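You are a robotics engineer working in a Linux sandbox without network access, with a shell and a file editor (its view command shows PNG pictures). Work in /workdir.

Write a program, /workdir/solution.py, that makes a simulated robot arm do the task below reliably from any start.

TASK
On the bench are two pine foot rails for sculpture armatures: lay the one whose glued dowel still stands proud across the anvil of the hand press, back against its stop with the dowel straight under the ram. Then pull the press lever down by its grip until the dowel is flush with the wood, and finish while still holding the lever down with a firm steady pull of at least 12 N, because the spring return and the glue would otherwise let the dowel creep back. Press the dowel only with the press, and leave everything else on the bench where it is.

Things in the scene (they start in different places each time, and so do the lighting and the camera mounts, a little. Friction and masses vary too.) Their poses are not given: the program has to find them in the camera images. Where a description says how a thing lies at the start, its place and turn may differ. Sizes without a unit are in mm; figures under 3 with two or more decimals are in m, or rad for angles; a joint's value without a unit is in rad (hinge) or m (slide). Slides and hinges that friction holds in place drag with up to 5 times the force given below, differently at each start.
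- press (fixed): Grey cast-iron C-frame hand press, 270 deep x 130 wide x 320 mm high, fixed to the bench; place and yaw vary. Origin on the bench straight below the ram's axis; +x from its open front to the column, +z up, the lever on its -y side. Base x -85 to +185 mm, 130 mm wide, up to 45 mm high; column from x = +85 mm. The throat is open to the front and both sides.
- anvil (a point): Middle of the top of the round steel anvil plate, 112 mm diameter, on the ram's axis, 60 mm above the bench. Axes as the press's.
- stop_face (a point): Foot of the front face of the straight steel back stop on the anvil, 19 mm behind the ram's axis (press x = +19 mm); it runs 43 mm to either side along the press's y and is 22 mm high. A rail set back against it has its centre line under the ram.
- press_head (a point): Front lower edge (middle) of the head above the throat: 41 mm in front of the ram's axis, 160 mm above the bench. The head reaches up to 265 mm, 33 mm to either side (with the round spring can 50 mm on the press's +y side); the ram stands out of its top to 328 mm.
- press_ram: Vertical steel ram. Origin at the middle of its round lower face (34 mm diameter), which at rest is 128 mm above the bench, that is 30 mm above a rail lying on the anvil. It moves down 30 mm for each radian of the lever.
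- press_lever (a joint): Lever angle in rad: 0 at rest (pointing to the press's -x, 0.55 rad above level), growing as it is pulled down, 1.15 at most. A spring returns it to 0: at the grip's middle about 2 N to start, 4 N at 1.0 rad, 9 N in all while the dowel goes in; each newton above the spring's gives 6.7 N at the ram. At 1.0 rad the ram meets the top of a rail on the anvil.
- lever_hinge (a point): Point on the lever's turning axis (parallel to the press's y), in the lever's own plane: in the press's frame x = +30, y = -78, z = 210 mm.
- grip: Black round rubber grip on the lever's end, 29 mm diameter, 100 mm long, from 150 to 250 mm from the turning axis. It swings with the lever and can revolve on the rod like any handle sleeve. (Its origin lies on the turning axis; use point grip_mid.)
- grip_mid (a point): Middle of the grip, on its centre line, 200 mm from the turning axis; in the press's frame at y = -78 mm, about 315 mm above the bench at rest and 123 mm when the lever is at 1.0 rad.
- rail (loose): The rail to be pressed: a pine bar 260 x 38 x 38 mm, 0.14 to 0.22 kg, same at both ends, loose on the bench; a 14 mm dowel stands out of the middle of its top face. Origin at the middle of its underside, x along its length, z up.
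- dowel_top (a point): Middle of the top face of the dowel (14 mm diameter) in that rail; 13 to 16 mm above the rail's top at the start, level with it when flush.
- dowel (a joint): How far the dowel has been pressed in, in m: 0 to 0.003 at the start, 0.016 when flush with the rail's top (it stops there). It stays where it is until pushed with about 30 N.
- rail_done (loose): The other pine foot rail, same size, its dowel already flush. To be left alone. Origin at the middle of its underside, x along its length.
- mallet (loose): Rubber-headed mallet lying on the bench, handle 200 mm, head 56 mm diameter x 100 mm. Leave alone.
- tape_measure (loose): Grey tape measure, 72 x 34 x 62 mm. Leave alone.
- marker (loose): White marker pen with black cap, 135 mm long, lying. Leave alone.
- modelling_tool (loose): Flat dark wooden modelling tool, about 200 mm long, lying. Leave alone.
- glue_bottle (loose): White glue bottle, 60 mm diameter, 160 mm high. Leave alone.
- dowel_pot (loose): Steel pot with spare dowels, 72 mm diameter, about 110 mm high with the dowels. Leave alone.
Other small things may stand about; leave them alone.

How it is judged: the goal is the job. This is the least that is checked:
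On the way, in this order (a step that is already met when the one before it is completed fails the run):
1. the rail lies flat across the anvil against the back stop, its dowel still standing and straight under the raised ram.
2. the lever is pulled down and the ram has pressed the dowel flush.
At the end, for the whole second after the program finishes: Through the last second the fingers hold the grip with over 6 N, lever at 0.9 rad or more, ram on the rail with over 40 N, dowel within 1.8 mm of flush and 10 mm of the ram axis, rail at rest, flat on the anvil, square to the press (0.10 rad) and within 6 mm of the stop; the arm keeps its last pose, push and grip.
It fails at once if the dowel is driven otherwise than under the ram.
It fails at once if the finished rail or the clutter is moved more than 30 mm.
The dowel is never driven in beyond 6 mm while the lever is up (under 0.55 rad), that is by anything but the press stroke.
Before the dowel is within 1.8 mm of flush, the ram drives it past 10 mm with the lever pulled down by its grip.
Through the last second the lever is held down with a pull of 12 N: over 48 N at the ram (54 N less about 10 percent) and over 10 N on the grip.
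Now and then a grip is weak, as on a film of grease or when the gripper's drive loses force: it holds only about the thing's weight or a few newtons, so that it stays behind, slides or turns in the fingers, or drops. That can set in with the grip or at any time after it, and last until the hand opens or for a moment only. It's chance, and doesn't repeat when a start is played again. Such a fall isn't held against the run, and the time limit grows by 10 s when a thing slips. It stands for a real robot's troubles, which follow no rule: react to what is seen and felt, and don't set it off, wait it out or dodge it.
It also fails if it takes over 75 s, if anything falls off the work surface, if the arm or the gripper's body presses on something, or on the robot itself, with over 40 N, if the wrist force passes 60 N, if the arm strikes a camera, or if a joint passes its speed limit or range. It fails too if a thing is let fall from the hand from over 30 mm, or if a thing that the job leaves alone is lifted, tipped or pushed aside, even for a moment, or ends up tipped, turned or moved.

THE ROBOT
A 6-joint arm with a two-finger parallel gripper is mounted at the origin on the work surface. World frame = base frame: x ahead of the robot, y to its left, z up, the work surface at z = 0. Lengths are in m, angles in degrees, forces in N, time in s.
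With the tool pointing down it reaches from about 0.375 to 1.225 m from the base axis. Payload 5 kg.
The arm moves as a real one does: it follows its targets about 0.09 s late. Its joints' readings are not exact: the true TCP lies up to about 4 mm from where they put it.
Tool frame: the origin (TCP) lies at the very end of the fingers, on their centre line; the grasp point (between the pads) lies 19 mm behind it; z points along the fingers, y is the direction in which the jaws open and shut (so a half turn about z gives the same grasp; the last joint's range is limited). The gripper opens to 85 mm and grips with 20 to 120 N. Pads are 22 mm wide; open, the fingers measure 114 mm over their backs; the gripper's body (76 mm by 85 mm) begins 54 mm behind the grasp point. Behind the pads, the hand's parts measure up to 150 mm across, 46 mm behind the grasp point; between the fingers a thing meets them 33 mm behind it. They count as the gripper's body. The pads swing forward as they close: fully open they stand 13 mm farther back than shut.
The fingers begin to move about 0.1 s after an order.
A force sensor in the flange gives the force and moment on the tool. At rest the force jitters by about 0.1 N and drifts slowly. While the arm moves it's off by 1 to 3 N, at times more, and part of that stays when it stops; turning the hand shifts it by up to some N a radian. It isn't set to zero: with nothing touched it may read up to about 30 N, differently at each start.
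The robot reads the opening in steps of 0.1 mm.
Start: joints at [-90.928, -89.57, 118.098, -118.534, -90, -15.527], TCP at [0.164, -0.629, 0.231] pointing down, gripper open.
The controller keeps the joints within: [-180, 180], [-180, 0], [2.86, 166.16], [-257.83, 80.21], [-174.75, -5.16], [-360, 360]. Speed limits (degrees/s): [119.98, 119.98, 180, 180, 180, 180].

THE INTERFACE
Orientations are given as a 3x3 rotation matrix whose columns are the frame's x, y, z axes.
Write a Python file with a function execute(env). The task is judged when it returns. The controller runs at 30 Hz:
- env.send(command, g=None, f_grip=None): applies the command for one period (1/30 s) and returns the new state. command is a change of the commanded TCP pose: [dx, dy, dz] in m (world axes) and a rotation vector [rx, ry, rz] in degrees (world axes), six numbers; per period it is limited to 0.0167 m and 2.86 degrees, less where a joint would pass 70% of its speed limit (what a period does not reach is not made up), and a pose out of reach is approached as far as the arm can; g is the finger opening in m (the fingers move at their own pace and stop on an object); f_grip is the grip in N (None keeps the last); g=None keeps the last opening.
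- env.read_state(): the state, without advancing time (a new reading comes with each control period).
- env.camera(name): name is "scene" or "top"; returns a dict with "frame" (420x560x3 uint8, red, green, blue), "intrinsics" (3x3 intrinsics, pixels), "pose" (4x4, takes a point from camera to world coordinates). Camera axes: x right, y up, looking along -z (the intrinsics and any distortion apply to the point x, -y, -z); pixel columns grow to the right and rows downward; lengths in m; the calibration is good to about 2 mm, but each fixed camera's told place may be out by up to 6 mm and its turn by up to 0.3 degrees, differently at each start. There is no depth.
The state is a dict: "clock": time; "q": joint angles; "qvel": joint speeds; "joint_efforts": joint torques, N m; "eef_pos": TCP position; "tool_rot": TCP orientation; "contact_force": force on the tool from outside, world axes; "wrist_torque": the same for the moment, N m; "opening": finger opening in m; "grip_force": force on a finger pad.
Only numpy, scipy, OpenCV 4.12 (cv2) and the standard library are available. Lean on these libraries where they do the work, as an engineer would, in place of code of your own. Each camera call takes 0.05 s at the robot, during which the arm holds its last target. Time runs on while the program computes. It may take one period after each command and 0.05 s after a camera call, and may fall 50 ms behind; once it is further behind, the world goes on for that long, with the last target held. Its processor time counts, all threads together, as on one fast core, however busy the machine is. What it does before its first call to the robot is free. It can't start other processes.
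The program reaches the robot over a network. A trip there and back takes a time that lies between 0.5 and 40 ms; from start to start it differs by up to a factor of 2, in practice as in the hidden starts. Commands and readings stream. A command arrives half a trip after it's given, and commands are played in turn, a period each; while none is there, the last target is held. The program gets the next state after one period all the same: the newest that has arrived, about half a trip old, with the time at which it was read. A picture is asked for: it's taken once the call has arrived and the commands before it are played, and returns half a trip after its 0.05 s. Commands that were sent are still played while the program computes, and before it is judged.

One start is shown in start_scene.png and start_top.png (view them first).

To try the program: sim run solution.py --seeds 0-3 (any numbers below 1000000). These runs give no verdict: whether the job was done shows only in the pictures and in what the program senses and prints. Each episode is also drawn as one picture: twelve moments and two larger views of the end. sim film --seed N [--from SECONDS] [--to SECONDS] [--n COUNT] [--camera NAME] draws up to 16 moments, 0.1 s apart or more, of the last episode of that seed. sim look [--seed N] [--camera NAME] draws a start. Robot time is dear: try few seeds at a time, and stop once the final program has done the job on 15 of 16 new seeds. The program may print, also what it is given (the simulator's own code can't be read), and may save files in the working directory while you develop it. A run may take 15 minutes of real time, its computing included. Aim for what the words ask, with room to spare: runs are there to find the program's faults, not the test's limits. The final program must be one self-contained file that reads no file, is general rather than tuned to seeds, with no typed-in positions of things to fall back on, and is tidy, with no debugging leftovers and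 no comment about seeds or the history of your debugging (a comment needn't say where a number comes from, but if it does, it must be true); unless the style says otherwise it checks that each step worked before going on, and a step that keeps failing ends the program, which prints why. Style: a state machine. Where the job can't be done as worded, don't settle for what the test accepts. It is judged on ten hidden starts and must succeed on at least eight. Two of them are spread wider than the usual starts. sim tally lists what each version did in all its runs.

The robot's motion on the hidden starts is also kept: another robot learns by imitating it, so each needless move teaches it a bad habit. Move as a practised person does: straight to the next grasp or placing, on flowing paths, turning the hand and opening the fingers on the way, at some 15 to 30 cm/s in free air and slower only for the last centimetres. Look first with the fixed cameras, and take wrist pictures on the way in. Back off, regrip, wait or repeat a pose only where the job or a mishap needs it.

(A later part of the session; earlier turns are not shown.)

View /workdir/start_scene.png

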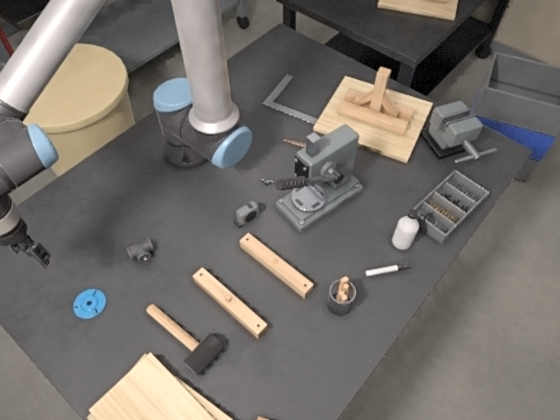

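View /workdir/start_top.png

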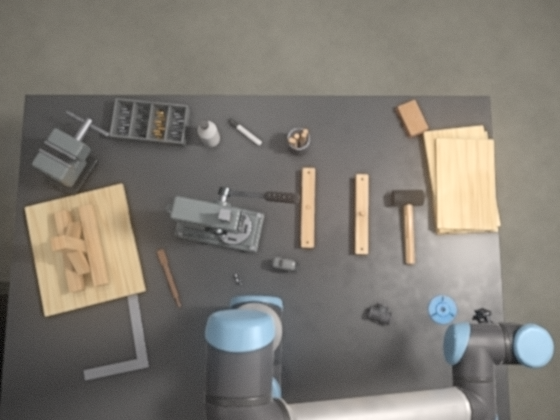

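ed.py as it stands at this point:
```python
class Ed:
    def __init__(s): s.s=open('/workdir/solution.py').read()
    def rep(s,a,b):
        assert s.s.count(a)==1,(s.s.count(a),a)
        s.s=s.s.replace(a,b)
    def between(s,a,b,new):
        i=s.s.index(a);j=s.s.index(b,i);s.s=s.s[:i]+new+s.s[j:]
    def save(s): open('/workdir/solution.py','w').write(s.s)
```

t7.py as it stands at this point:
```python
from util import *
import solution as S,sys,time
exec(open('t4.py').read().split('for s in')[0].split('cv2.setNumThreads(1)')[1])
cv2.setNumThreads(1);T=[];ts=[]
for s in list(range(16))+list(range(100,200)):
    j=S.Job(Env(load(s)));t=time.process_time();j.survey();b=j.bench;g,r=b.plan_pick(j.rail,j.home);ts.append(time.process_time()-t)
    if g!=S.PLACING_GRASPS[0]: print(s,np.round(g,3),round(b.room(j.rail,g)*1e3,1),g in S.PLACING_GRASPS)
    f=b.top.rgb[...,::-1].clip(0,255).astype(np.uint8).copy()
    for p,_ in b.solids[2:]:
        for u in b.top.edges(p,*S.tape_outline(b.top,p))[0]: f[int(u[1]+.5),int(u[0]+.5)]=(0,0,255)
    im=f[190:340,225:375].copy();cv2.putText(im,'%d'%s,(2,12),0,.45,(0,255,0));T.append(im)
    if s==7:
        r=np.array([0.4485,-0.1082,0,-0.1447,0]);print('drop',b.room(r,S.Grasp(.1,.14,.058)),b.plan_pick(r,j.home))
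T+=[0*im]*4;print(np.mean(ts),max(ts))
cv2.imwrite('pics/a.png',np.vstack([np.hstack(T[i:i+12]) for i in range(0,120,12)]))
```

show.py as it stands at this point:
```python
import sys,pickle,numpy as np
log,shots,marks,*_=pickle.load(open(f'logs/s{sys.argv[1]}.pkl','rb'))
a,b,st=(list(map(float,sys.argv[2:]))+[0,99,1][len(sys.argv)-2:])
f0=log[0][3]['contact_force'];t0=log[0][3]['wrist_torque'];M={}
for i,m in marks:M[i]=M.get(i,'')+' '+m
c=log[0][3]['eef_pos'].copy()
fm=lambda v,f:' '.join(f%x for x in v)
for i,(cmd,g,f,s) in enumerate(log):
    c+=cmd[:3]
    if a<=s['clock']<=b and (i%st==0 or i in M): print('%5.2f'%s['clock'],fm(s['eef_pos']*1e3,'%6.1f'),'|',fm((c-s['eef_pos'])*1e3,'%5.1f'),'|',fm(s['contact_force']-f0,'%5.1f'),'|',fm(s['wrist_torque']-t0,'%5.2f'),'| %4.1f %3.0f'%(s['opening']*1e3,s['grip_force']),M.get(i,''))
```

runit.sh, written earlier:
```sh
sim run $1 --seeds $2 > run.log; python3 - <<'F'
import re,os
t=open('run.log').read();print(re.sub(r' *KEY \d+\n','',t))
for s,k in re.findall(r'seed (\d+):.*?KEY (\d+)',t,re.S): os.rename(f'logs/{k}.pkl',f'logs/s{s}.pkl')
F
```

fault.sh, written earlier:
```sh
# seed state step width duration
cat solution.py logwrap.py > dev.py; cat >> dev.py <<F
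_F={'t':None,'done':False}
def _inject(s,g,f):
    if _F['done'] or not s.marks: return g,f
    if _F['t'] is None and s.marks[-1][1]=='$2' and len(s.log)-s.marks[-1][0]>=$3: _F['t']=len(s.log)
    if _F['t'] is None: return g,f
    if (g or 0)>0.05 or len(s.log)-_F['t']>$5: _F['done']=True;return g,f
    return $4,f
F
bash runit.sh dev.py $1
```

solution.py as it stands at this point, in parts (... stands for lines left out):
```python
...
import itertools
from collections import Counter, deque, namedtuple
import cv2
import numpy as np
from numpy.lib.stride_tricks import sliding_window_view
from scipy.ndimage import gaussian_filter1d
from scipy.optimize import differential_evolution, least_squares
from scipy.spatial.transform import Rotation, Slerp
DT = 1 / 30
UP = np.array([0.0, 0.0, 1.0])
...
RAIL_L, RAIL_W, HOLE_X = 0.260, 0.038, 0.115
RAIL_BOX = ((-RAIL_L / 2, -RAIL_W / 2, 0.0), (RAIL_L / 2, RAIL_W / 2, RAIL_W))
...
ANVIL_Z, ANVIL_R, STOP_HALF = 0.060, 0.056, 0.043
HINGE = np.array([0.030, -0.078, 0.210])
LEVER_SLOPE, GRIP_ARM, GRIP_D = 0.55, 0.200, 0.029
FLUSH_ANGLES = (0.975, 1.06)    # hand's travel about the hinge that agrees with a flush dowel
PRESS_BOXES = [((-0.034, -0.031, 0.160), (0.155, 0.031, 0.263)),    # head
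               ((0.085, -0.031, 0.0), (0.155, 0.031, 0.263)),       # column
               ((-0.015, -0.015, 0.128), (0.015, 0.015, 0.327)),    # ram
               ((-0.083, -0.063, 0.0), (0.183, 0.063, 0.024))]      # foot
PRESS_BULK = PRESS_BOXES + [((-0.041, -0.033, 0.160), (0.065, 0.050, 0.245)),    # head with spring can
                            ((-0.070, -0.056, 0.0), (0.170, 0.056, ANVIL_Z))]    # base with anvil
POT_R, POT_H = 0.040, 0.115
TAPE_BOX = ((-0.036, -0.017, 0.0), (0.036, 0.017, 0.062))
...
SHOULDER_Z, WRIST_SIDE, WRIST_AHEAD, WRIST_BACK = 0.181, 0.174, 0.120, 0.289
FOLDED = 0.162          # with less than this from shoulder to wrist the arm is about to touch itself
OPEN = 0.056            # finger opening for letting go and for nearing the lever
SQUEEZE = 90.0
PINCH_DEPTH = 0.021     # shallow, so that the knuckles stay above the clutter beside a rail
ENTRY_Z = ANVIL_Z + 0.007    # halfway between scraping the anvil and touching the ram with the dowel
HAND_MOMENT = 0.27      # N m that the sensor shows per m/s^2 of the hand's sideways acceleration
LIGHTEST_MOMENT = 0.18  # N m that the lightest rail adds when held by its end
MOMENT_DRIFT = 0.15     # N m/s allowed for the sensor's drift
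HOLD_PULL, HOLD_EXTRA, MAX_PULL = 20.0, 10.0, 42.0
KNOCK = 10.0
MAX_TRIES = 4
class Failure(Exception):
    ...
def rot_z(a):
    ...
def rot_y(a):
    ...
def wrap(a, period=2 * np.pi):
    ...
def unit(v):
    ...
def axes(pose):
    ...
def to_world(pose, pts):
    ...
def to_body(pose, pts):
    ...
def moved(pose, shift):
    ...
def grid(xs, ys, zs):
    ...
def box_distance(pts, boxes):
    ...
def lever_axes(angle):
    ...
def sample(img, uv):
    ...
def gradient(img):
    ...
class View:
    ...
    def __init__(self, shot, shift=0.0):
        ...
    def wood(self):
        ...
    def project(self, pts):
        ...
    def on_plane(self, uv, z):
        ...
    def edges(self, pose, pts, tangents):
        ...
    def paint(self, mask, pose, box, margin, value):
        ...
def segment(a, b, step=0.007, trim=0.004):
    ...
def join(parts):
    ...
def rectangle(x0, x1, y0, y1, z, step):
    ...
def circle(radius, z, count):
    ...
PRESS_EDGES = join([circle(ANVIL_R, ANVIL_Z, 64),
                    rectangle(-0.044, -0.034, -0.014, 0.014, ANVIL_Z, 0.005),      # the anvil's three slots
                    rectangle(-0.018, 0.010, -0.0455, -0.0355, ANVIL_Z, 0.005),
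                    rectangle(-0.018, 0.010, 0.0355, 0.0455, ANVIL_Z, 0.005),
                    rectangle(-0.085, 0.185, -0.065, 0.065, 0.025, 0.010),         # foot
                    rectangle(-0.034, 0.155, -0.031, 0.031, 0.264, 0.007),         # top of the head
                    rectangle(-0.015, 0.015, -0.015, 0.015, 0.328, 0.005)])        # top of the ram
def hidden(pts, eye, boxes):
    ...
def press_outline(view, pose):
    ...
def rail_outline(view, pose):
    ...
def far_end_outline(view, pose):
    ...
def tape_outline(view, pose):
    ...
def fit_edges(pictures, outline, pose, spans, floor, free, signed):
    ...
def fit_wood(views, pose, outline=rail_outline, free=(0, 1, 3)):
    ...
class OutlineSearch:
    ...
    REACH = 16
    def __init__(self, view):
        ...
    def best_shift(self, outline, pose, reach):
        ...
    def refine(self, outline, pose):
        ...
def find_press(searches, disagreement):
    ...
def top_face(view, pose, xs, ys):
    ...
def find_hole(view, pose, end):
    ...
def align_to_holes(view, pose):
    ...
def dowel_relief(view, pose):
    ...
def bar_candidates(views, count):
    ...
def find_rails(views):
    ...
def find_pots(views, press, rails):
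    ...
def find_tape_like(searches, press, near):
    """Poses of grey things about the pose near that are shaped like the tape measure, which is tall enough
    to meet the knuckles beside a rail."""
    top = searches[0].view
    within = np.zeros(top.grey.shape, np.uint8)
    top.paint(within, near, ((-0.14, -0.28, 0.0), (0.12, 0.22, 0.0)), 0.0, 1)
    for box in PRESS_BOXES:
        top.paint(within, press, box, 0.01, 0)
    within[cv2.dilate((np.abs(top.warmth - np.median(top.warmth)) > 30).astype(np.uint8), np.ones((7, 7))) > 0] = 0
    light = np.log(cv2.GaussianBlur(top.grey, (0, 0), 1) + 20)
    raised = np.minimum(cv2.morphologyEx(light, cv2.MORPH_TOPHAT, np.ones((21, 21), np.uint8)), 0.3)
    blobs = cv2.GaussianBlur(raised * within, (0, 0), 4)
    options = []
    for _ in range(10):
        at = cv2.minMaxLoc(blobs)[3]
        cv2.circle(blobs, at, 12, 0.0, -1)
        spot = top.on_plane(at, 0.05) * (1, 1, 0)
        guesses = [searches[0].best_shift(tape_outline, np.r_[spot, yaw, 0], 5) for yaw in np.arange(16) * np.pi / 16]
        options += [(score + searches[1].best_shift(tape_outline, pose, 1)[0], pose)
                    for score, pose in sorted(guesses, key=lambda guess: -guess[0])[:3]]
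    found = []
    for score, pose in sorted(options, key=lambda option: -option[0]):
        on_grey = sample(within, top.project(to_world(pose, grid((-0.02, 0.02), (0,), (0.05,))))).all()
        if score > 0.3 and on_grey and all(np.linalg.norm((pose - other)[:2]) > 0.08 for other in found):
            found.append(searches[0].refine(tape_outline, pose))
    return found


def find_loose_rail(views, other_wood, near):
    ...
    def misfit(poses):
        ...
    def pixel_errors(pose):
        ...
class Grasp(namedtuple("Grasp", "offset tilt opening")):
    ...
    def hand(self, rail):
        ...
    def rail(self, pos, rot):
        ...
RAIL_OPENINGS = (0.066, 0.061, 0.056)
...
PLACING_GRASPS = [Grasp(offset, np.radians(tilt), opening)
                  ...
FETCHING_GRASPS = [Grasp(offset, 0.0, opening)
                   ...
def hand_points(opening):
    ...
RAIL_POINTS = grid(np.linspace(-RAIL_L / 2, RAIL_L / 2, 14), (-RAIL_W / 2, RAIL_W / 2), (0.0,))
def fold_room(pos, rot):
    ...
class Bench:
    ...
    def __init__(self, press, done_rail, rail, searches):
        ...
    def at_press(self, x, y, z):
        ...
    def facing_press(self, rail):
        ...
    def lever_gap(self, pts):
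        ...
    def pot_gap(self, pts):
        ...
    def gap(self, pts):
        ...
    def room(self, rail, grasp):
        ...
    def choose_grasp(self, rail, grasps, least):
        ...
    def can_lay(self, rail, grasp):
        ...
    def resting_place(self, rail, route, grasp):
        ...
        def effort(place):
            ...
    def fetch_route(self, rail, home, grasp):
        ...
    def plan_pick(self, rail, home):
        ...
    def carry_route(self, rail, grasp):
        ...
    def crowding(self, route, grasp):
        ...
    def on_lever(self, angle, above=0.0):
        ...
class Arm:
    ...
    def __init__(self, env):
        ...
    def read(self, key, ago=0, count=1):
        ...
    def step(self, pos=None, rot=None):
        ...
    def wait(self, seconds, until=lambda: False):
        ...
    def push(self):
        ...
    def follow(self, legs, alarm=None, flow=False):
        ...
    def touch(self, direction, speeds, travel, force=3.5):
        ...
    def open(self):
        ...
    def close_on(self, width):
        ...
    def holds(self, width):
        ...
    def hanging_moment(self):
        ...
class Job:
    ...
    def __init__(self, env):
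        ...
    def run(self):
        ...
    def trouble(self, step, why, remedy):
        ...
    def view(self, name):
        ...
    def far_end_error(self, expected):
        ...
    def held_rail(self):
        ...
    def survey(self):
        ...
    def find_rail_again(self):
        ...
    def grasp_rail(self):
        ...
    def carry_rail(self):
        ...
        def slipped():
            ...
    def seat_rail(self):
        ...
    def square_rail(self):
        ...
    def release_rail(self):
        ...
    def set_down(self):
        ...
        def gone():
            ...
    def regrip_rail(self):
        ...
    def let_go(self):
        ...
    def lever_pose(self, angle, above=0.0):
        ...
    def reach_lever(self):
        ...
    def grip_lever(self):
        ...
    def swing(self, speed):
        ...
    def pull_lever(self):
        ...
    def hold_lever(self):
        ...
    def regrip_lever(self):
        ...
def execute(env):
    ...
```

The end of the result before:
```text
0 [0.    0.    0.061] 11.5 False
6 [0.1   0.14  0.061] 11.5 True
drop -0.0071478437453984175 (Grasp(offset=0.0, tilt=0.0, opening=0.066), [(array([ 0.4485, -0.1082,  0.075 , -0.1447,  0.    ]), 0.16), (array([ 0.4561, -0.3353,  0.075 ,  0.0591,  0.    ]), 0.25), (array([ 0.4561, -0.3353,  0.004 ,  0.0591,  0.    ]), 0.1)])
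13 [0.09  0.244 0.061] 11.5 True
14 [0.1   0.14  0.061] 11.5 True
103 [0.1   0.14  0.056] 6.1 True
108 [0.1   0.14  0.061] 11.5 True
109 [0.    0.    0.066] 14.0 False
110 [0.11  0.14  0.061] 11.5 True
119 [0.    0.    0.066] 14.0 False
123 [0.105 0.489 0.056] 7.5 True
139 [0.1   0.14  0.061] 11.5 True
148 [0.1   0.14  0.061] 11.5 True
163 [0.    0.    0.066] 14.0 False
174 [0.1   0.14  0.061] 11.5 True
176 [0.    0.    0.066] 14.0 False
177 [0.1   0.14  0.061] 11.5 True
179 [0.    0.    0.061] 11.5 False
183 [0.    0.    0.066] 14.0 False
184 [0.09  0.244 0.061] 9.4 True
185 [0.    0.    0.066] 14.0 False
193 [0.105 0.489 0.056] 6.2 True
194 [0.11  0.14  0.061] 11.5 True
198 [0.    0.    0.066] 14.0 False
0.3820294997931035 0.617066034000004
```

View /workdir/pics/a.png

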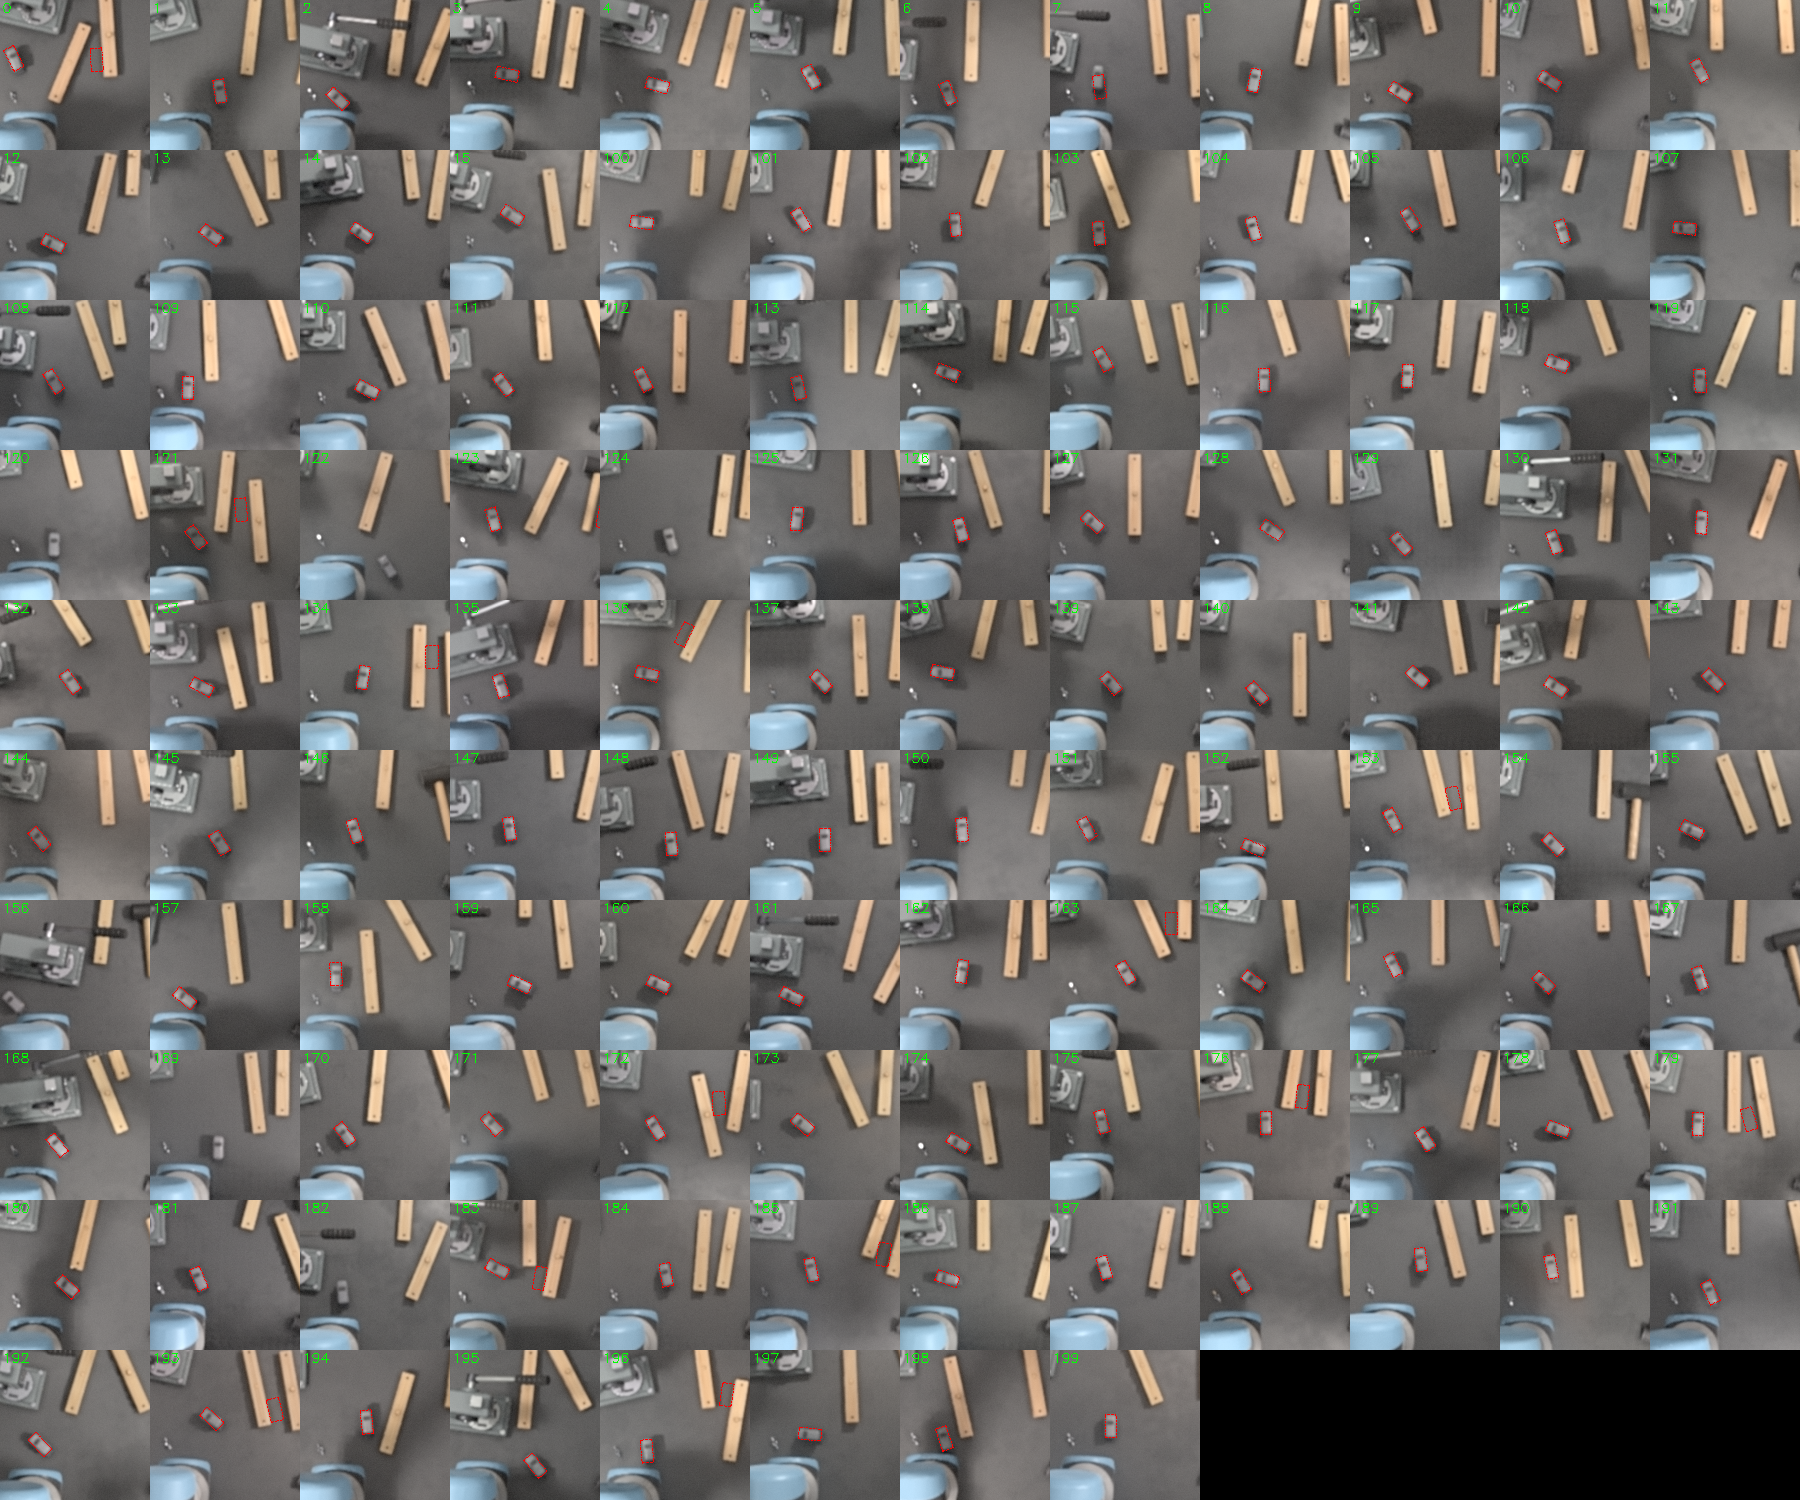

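```bash
cd /workdir; python3 - <<'E'
from ed import Ed
e=Ed()
e.rep('''    within[cv2.dilate((np.abs(top.warmth - np.median(top.warmth)) > 30).astype(np.uint8), np.ones((7, 7))) > 0] = 0
''','''    within[cv2.dilate(top.wood(), cv2.getStructuringElement(cv2.MORPH_ELLIPSE, (17, 17))) > 0] = 0
    within[top.warmth < np.median(top.warmth) - 25] = 0    # the arm's blue caps
''')
e.rep("((-0.14, -0.28, 0.0), (0.12, 0.22, 0.0))","((-0.19, -0.28, 0.0), (0.12, 0.25, 0.0))")
e.save()
E
python3 t7.py; bash fault.sh 7 carry_rail 45 0.046 7; bash fault.sh 10 carry_rail 40 0.0378 999; cat solution.py logwrap.py > dev.py; bash runit.sh dev.py 198; bash runit.sh dev.py 174
```

```text
6 [0.1   0.14  0.061] 11.5 True
drop -0.0071478437453984175 (Grasp(offset=0.0, tilt=0.0, opening=0.066), [(array([ 0.4485, -0.1082,  0.075 , -0.1447,  0.    ]), 0.16), (array([ 0.4561, -0.3353,  0.075 ,  0.0591,  0.    ]), 0.25), (array([ 0.4561, -0.3353,  0.004 ,  0.0591,  0.    ]), 0.1)])
13 [0.09  0.244 0.061] 11.5 True
14 [0.1   0.14  0.061] 11.5 True
103 [0.1   0.14  0.056] 6.1 True
108 [0.1   0.14  0.061] 11.5 True
109 [0.    0.    0.066] 14.0 False
110 [0.11  0.14  0.061] 11.5 True
119 [0.    0.    0.066] 14.0 False
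139 [0.1   0.14  0.061] 11.5 True
148 [0.1   0.14  0.061] 11.5 True
174 [0.1   0.14  0.061] 11.5 True
177 [0.1   0.14  0.061] 11.5 True
184 [0.09  0.244 0.061] 9.4 True
194 [0.11  0.14  0.061] 11.5 True
198 [0.    0.    0.066] 14.0 False
0.37833696638793124 0.6065392969999976
seed 7: ran (34.47 s, 0.41 s of it while the program computed)
  peaks (forces smoothed over 0.04 s; joint_speed as a share of its limit): {'wrist_N': 25.41, 'joint_speed': 0.47}
  printed:
    carrying the rail: it shifted in the fingers; trying again
    far end [-1.   1.7]
    carrying the rail: it shifted in the fingers; trying again
    far end [-1.5 -2.2]
    far end [-2.1 -2.7]
    Dowel flush: lever held at 1.01 rad with 19 N
    survey 0.0, grasp_rail 0.0, carry_rail 3.7, set_down 5.3, let_go 5.4, find_rail_again 7.3, grasp_rail 7.3, carry_rail 10.3, regrip_rail 13.1, grasp_rail 13.3, carry_rail 15.8, set_down 16.1, let_go 16.3, find_rail_again 18.2, grasp_rail 18.2, carry_rail 20.9, seat_rail 24.3, square_rail 25.7, release_rail 25.7, reach_lever 26.0, grip_lever 29.0, pull_lever 29.9, hold_lever 32.2
    grasp [0.1   0.14  0.066] route z [0.085] shift [ 1.3 -4.3  0.1] drag 9.8
seed 7 drawn, picture: /workdir/pics/film_33_7.png
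1 run

seed 10: ran (28.0 s, 0.38 s of it while the program computed)
  peaks (forces smoothed over 0.04 s; joint_speed as a share of its limit): {'wrist_N': 21.37, 'joint_speed': 0.45}
  printed:
    carrying the rail: it shifted in the fingers; trying again
    carrying the rail: it shifted in the fingers; trying again
    far end [0.1 3.2]
    far end [-1.6 -0.1]
    far end [-1.3 -1.3]
    Dowel flush: lever held at 1.01 rad with 19 N
    survey 0.0, grasp_rail 0.0, carry_rail 3.7, set_down 3.9, let_go 4.1, find_rail_again 6.1, grasp_rail 6.1, carry_rail 8.8, set_down 10.3, regrip_rail 13.8, grasp_rail 14.0, carry_rail 14.9, seat_rail 18.0, square_rail 19.2, release_rail 19.2, reach_lever 19.4, grip_lever 22.4, pull_lever 23.3, hold_lever 25.6
    grasp [0.1   0.14  0.066] route z [0.085] shift [-1.7 -0.2  0.1] drag 9.4
seed 10 drawn, picture: /workdir/pics/film_34_10.png
1 run

seed 198: ran (27.77 s, 0.42 s of it while the program computed)
  peaks (forces smoothed over 0.04 s; joint_speed as a share of its limit): {'wrist_N': 24.83, 'joint_speed': 0.54}
  printed:
    far end [-0.2  5.7]
    carrying the rail: it shifted in the fingers; trying again
    far end [-2.1 -3.1]
    far end [ 0.3 -2.2]
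    Dowel flush: lever held at 1.00 rad with 19 N
    survey 0.0, grasp_rail 0.0, carry_rail 4.7, regrip_rail 6.7, grasp_rail 6.9, carry_rail 9.4, set_down 9.7, let_go 9.9, find_rail_again 11.8, grasp_rail 11.8, carry_rail 14.5, seat_rail 17.2, square_rail 18.5, release_rail 19.1, reach_lever 19.3, grip_lever 22.3, pull_lever 23.2, hold_lever 25.5
    grasp [0.1   0.14  0.061] route z [0.085] shift [-2.9 -2.1  0.3] drag 9.2
seed 198 drawn, picture: /workdir/pics/film_35_198.png
1 run

seed 174: ran (17.15 s, 0.41 s of it while the program computed)
  peaks (forces smoothed over 0.04 s; joint_speed as a share of its limit): {'wrist_N': 20.75, 'joint_speed': 0.46}
  printed:
    far end [-3.2 -2. ]
    far end [-3.3 -2.6]
    Dowel flush: lever held at 1.01 rad with 19 N
    survey 0.0, grasp_rail 0.0, carry_rail 4.1, seat_rail 6.9, square_rail 8.4, release_rail 8.4, reach_lever 8.7, grip_lever 11.7, pull_lever 12.6, hold_lever 14.9
    grasp [0.1   0.14  0.061] route z [0.085] shift [ 2.2 -3.6  0.2] drag 9.3
seed 174 drawn, picture: /workdir/pics/film_36_174.png
1 run
```

```bash
cd /workdir && python3 show.py 10 3.2 4.3; echo; python3 show.py 198 8.9 10; echo; python3 show.py 7 15.3 16.2
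```

```bash
cd /workdir && wc -l solution.py && sed -n 1,520p solution.py
```

```bash
cd /workdir && sed -n 520,1100p solution.py
```

```text
 3.20  421.8 -362.5   17.4 |   0.1  -0.0  -0.4 |   1.5  -2.7   0.3 | -0.30  0.24  0.35 | 66.0   0 
 3.23  421.9 -362.4   17.2 |   0.1  -0.1  -0.2 |   1.5  -2.6   0.4 | -0.31  0.23  0.34 | 66.0   0 
 3.27  421.9 -362.5   17.1 |   0.1  -0.0  -0.0 |   1.7  -2.5   0.5 | -0.31  0.23  0.34 | 66.0   0 
 3.30  421.9 -362.5   17.0 |   0.1   0.0  -0.0 |   1.2  -2.6   0.5 | -0.30  0.23  0.34 | 66.0   0 
 3.33  421.9 -362.5   17.0 |   0.1   0.0   0.0 |   1.4  -2.3   0.5 | -0.31  0.22  0.35 | 66.0   0 
 3.37  422.0 -362.5   17.0 |   0.0  -0.0   0.0 |   1.6  -2.6   0.4 | -0.32  0.23  0.34 | 64.6   0 
 3.40  422.0 -362.5   17.0 |   0.0   0.0   0.0 |   1.7  -2.3   0.3 | -0.30  0.23  0.34 | 62.1   0 
 3.43  422.0 -362.5   17.1 |   0.0  -0.0  -0.0 |   1.4  -2.5   0.4 | -0.31  0.23  0.33 | 59.5   0 
 3.47  421.9 -362.5   17.0 |   0.0   0.0  -0.0 |   1.7  -2.5   0.4 | -0.31  0.24  0.34 | 56.7   0 
 3.50  421.9 -362.5   17.0 |   0.0  -0.0   0.0 |   1.4  -2.5   0.6 | -0.31  0.23  0.34 | 54.1   0 
 3.53  422.0 -362.5   17.0 |   0.0  -0.0   0.0 |   1.5  -2.3   0.6 | -0.31  0.23  0.35 | 51.4   0 
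 3.57  421.9 -362.6   17.0 |   0.0   0.0  -0.0 |   1.2  -4.0   1.0 | -0.55  0.28  0.31 | 48.8   0 
 3.60  421.9 -362.6   17.1 |   0.0   0.1  -0.0 |   1.8  -2.5   0.6 | -0.30  0.18  0.34 | 46.1   0 
 3.63  422.0 -362.6   17.1 |   0.0   0.1  -0.0 |   1.3  -3.9   1.3 | -0.55  0.27  0.32 | 43.4   0 
 3.67  422.0 -362.5   17.1 |  -0.0   0.0  -0.0 |   1.2  -4.6   1.8 | -0.74  0.27  0.28 | 40.7   0 
 3.70  422.0 -362.6   17.1 |   0.0   0.0  -0.0 |   0.6  -1.8   5.1 | -0.06  0.24  0.30 | 38.1   5 
 3.73  422.2 -362.9   17.3 |  -0.2   0.4  -0.3 |  -4.4   0.9  27.3 |  0.90  0.86  0.68 | 36.5  80 
 3.77  422.2 -363.1   17.5 |  -0.3   0.6  -0.5 |   1.2  -2.7   6.9 | -0.18  0.23  0.36 | 36.3  90  carry_rail
 3.80  422.3 -363.0   17.5 |  -0.3   0.5  -0.4 |   1.5  -3.1   8.3 | -0.27  0.05  0.35 | 36.3  90 
 3.83  422.3 -363.0   17.5 |  -0.3   0.5  -0.1 |   2.0  -3.4   6.8 | -0.39 -0.05  0.34 | 36.3  90 
 3.87  422.2 -363.0   17.5 |  -0.2   0.5   0.5 |   1.5  -3.1   4.0 | -0.25  0.10  0.44 | 36.3  89 
 3.90  422.1 -362.8   17.6 |  -0.2   0.3   1.5 |   1.9  -3.1  -0.6 | -0.43  0.19  0.30 | 36.3  89 
 3.93  422.0 -362.7   17.8 |  -0.0   0.1   2.8 |   1.9  -2.4  -1.0 | -0.31  0.31  0.33 | 37.1  46 
 3.97  421.9 -362.5   18.3 |   0.1  -0.0   2.3 |   1.8  -2.4  -1.4 | -0.32  0.26  0.34 | 37.7  16  set_down
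 4.00  421.9 -362.4   19.2 |   0.1  -0.1   1.4 |   1.8  -2.2  -0.4 | -0.30  0.24  0.34 | 37.8   7 
 4.03  421.9 -362.5   19.9 |   0.1  -0.0   0.7 |   1.5  -2.4  -0.3 | -0.27  0.22  0.36 | 38.0   5 
 4.07  422.0 -362.5   20.4 |  -0.0   0.0   0.3 |   1.6  -2.2  -0.4 | -0.25  0.23  0.36 | 38.0   4 
 4.10  422.0 -362.6   20.6 |   0.0   0.1   0.1 |  -7.5   3.8  32.3 |  1.34  1.33  0.67 | 37.1  44 
 4.13  422.1 -362.8   20.8 |  -0.4   0.4   0.7 |   1.4  -2.5  -1.5 | -0.36  0.29  0.31 | 37.0  46 
 4.17  422.0 -362.6   20.8 |  -0.2   0.2   0.7 |   1.7  -2.7  -1.3 | -0.35  0.20  0.31 | 37.0  46  let_go
 4.20  421.8 -362.5   21.0 |  -0.1   0.1   0.5 |   1.5  -2.6  -1.2 | -0.31  0.28  0.32 | 37.0  46 
 4.23  421.7 -362.4   21.2 |   0.0   0.0   0.3 |   1.3  -2.4  -1.2 | -0.33  0.32  0.32 | 37.0  46 
 4.27  421.7 -362.4   21.4 |   0.0   0.0   0.1 |   1.5  -2.1  -0.1 | -0.25  0.23  0.35 | 38.4   0 
 4.30  421.7 -362.4   21.5 |   0.0   0.0   0.0 |   1.4  -2.3   0.3 | -0.28  0.22  0.34 | 42.9   0 

 8.92  360.0 -125.1   17.2 |   0.1  -0.0  -0.2 |  -0.9   1.1   0.4 |  0.24  0.45 -0.40 | 66.0   0 
 8.95  360.0 -125.1   17.1 |   0.1  -0.1  -0.1 |  -0.8   1.5   0.3 |  0.24  0.45 -0.39 | 66.0   0 
 8.98  360.0 -125.1   17.1 |   0.0  -0.0  -0.0 |  -0.9   1.1   0.3 |  0.25  0.45 -0.39 | 66.0   0 
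 9.02  360.0 -125.1   17.0 |   0.0  -0.0  -0.0 |  -1.0   1.4   0.2 |  0.25  0.45 -0.40 | 66.0   0 
 9.05  360.0 -125.1   17.0 |   0.0  -0.0   0.0 |  -0.9   1.5   0.3 |  0.26  0.43 -0.40 | 66.0   0 
 9.08  360.1 -125.2   17.0 |  -0.0   0.0  -0.0 |  -0.9   1.4   0.1 |  0.24  0.44 -0.39 | 64.6   0 
 9.12  360.1 -125.2   17.0 |  -0.0   0.0  -0.0 |  -0.8   1.1   0.1 |  0.23  0.44 -0.40 | 62.1   0 
 9.15  360.1 -125.1   17.0 |   0.0  -0.0   0.0 |  -0.9   1.3   0.2 |  0.25  0.45 -0.40 | 59.5   0 
 9.18  360.1 -125.1   17.0 |  -0.0  -0.0   0.0 |  -0.8   1.3   0.3 |  0.25  0.45 -0.41 | 56.7   0 
 9.22  360.1 -125.1   17.0 |   0.0  -0.0   0.0 |  -0.9   1.3   0.1 |  0.24  0.44 -0.39 | 54.1   0 
 9.25  360.0 -125.1   17.0 |   0.0  -0.0   0.0 |  -1.1   1.3   0.3 |  0.25  0.44 -0.40 | 51.4   0 
 9.28  360.1 -125.1   17.0 |   0.0  -0.0   0.0 |  -1.0   1.5   0.4 |  0.23  0.45 -0.41 | 48.8   0 
 9.32  360.1 -125.2   17.0 |  -0.0   0.0  -0.0 |  -1.0   1.4   0.3 |  0.24  0.46 -0.40 | 46.1   0 
 9.35  360.1 -125.1   17.0 |   0.0  -0.0   0.0 |  -0.9   1.3   0.4 |  0.24  0.43 -0.40 | 43.4   0 
 9.38  360.1 -125.2   17.0 |   0.0  -0.0   0.0 |  -1.2   1.3   0.5 |  0.23  0.46 -0.40 | 40.7   0 
 9.42  360.0 -125.1   17.0 |   0.0  -0.0   0.0 |  -2.0   2.5   1.8 |  0.62  0.59 -0.34 | 38.1   1 
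 9.45  360.3 -125.4   17.2 |  -0.2   0.2  -0.2 |  -7.2   2.9  29.6 |  1.15  1.08 -0.08 | 36.6  81 
 9.48  360.4 -125.6   17.3 |  -0.3   0.4  -0.3 |  -1.0   0.8   6.5 |  0.27  0.35 -0.42 | 36.3  89  carry_rail
 9.52  360.4 -125.6   17.4 |  -0.4   0.4  -0.3 |  -0.9   0.6   7.8 |  0.22  0.21 -0.42 | 36.3  89 
 9.55  360.4 -125.6   17.4 |  -0.4   0.5   0.0 |   0.1   0.2   5.9 |  0.07  0.06 -0.44 | 36.3  89 
 9.58  360.4 -125.6   17.4 |  -0.3   0.4   0.6 |   0.2   0.6   2.8 |  0.14  0.16 -0.47 | 36.3  89 
 9.62  360.3 -125.4   17.4 |  -0.2   0.2   1.6 |  -0.7   1.2  -1.3 |  0.18  0.48 -0.43 | 36.3  90 
 9.65  360.1 -125.2   17.7 |  -0.0   0.1   2.9 |  -0.7   1.1  -1.7 |  0.19  0.53 -0.43 | 36.3  90 
 9.68  360.0 -125.1   18.3 |   0.1  -0.1   4.6 |  -0.7   0.9  -1.3 |  0.25  0.52 -0.39 | 37.1  46 
 9.72  359.9 -125.0   19.4 |   0.2  -0.2   3.5 |  -0.5   1.3  -1.9 |  0.24  0.48 -0.40 | 37.7  16  set_down
 9.75  360.0 -125.0   20.8 |   0.1  -0.1   2.1 |  -0.7   1.8   0.1 |  0.26  0.46 -0.40 | 37.8   8 
 9.78  360.0 -125.1   21.9 |   0.0  -0.1   1.0 |  -0.9   1.8  -0.2 |  0.30  0.43 -0.37 | 37.8   7 
 9.82  360.1 -125.2   22.5 |  -0.0   0.0   0.4 |  -0.8   1.6  -0.4 |  0.30  0.45 -0.37 | 37.8   7 
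 9.85  360.1 -125.2   22.7 |  -0.0  -0.0   0.2 | -10.9   5.2  31.2 |  1.37  1.74 -0.12 | 37.0  45 
 9.88  360.2 -125.3   23.0 |  -0.4   0.3   0.7 |  -1.1   1.4  -1.1 |  0.23  0.46 -0.43 | 36.9  46 
 9.92  360.1 -125.2   23.0 |  -0.3   0.2   0.7 |  -0.7   1.7  -1.9 |  0.20  0.44 -0.43 | 36.9  46  let_go
 9.95  359.9 -125.1   23.2 |  -0.1   0.1   0.5 |  -0.9   1.3  -1.0 |  0.20  0.50 -0.43 | 36.9  46 
 9.98  359.8 -125.1   23.4 |  -0.0  -0.0   0.3 |  -0.8   1.3  -1.4 |  0.21  0.53 -0.42 | 36.9  46 

15.32  355.2 -341.2   17.2 |   0.1  -0.1  -0.2 |  -3.0   0.9   0.0 |  0.04  0.34 -0.00 | 66.0   0 
15.35  355.2 -341.2   17.1 |   0.0  -0.1  -0.0 |  -3.2   0.7  -0.0 |  0.03  0.35  0.00 | 66.0   0 
15.38  355.2 -341.2   17.0 |   0.0  -0.1   0.0 |  -3.3   0.8   0.3 |  0.03  0.35 -0.00 | 66.0   0 
15.42  355.3 -341.2   17.0 |   0.0  -0.1   0.1 |  -3.3   1.0  -0.1 |  0.04  0.36  0.01 | 66.0   0 
15.45  355.3 -341.2   17.0 |   0.0  -0.1   0.1 |  -3.3   1.1   0.1 |  0.03  0.35 -0.01 | 66.0   0 
15.48  355.3 -341.2   17.0 |  -0.0  -0.1   0.0 |  -3.1   0.7   0.1 |  0.01  0.34 -0.00 | 64.6   0 
15.52  355.3 -341.2   17.0 |   0.0  -0.1   0.1 |  -3.3   1.0  -0.1 |  0.03  0.34 -0.00 | 62.1   0 
15.55  355.3 -341.3   17.0 |   0.0  -0.0   0.1 |  -3.1   0.7   0.2 |  0.03  0.34  0.01 | 59.5   0 
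15.58  355.3 -341.3   17.0 |  -0.0  -0.0   0.0 |  -3.4   0.9  -0.1 |  0.03  0.34  0.01 | 56.7   0 
15.62  355.3 -341.3   17.0 |   0.0  -0.0   0.0 |  -3.5   0.7  -0.1 |  0.03  0.35  0.00 | 54.1   0 
15.65  355.3 -341.2   17.0 |  -0.0  -0.1   0.1 |  -3.3   0.9   0.1 |  0.03  0.34  0.01 | 51.4   0 
15.68  355.3 -341.3   17.0 |  -0.0  -0.0   0.0 |  -3.3   0.9   0.1 |  0.03  0.35  0.01 | 48.8   0 
15.72  355.3 -341.3   17.0 |  -0.0  -0.0   0.0 |  -3.4   0.7   0.1 |  0.04  0.34  0.00 | 46.1   0 
15.75  355.3 -341.3   17.0 |   0.0  -0.0   0.0 |  -3.3   0.8   0.0 |  0.02  0.34  0.00 | 43.4   0 
15.78  355.2 -341.2   17.0 |   0.0  -0.0   0.1 |  -3.3   0.9  -0.0 |  0.02  0.35  0.01 | 40.7   0 
15.82  355.3 -341.2   17.0 |  -0.0  -0.1   0.1 |  -3.4   0.9  -0.0 |  0.05  0.34  0.00 | 38.1   0 
15.85  355.4 -341.5   17.2 |  -0.1   0.2  -0.1 |  -8.1   4.6  27.0 |  1.21  0.59  0.30 | 36.5  80 
15.88  355.5 -341.8   17.4 |  -0.2   0.5  -0.3 |  -3.7   1.2   6.2 |  0.22  0.25  0.01 | 36.3  90  carry_rail
15.92  355.5 -341.8   17.4 |  -0.2   0.5  -0.2 |  -3.3   0.6   7.5 |  0.09  0.10 -0.01 | 36.3  90 
15.95  355.5 -341.7   17.4 |  -0.2   0.4   0.0 |  -2.9   0.4   6.2 | -0.04  0.03 -0.03 | 36.3  90 
15.98  355.5 -341.7   17.4 |  -0.2   0.4   0.6 |  -2.9   0.1   3.2 | -0.10  0.10 -0.08 | 36.3  89 
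16.02  355.4 -341.5   17.4 |  -0.1   0.2   1.6 |  -3.7   1.0  -1.2 | -0.01  0.38 -0.02 | 36.2  90 
16.05  355.3 -341.3   17.7 |  -0.0   0.0   2.9 |  -3.7   0.7  -1.4 |  0.00  0.45 -0.02 | 36.2  90 
16.08  355.2 -341.1   18.2 |   0.1  -0.2   4.7 |  -3.7   0.9  -1.4 |  0.06  0.45  0.02 | 37.1  46 
16.12  355.2 -341.1   19.4 |   0.1  -0.2   3.5 |  -3.3   1.5  -1.8 |  0.02  0.39  0.00 | 37.7  16  set_down
16.15  355.2 -341.1   20.8 |   0.1  -0.2   2.1 |  -3.2   1.6  -0.0 |  0.04  0.37  0.02 | 37.8   8 
16.18  355.3 -341.2   21.9 |   0.0  -0.1   1.1 |  -3.1   1.5  -0.1 |  0.08  0.36  0.06 | 37.8   6
```

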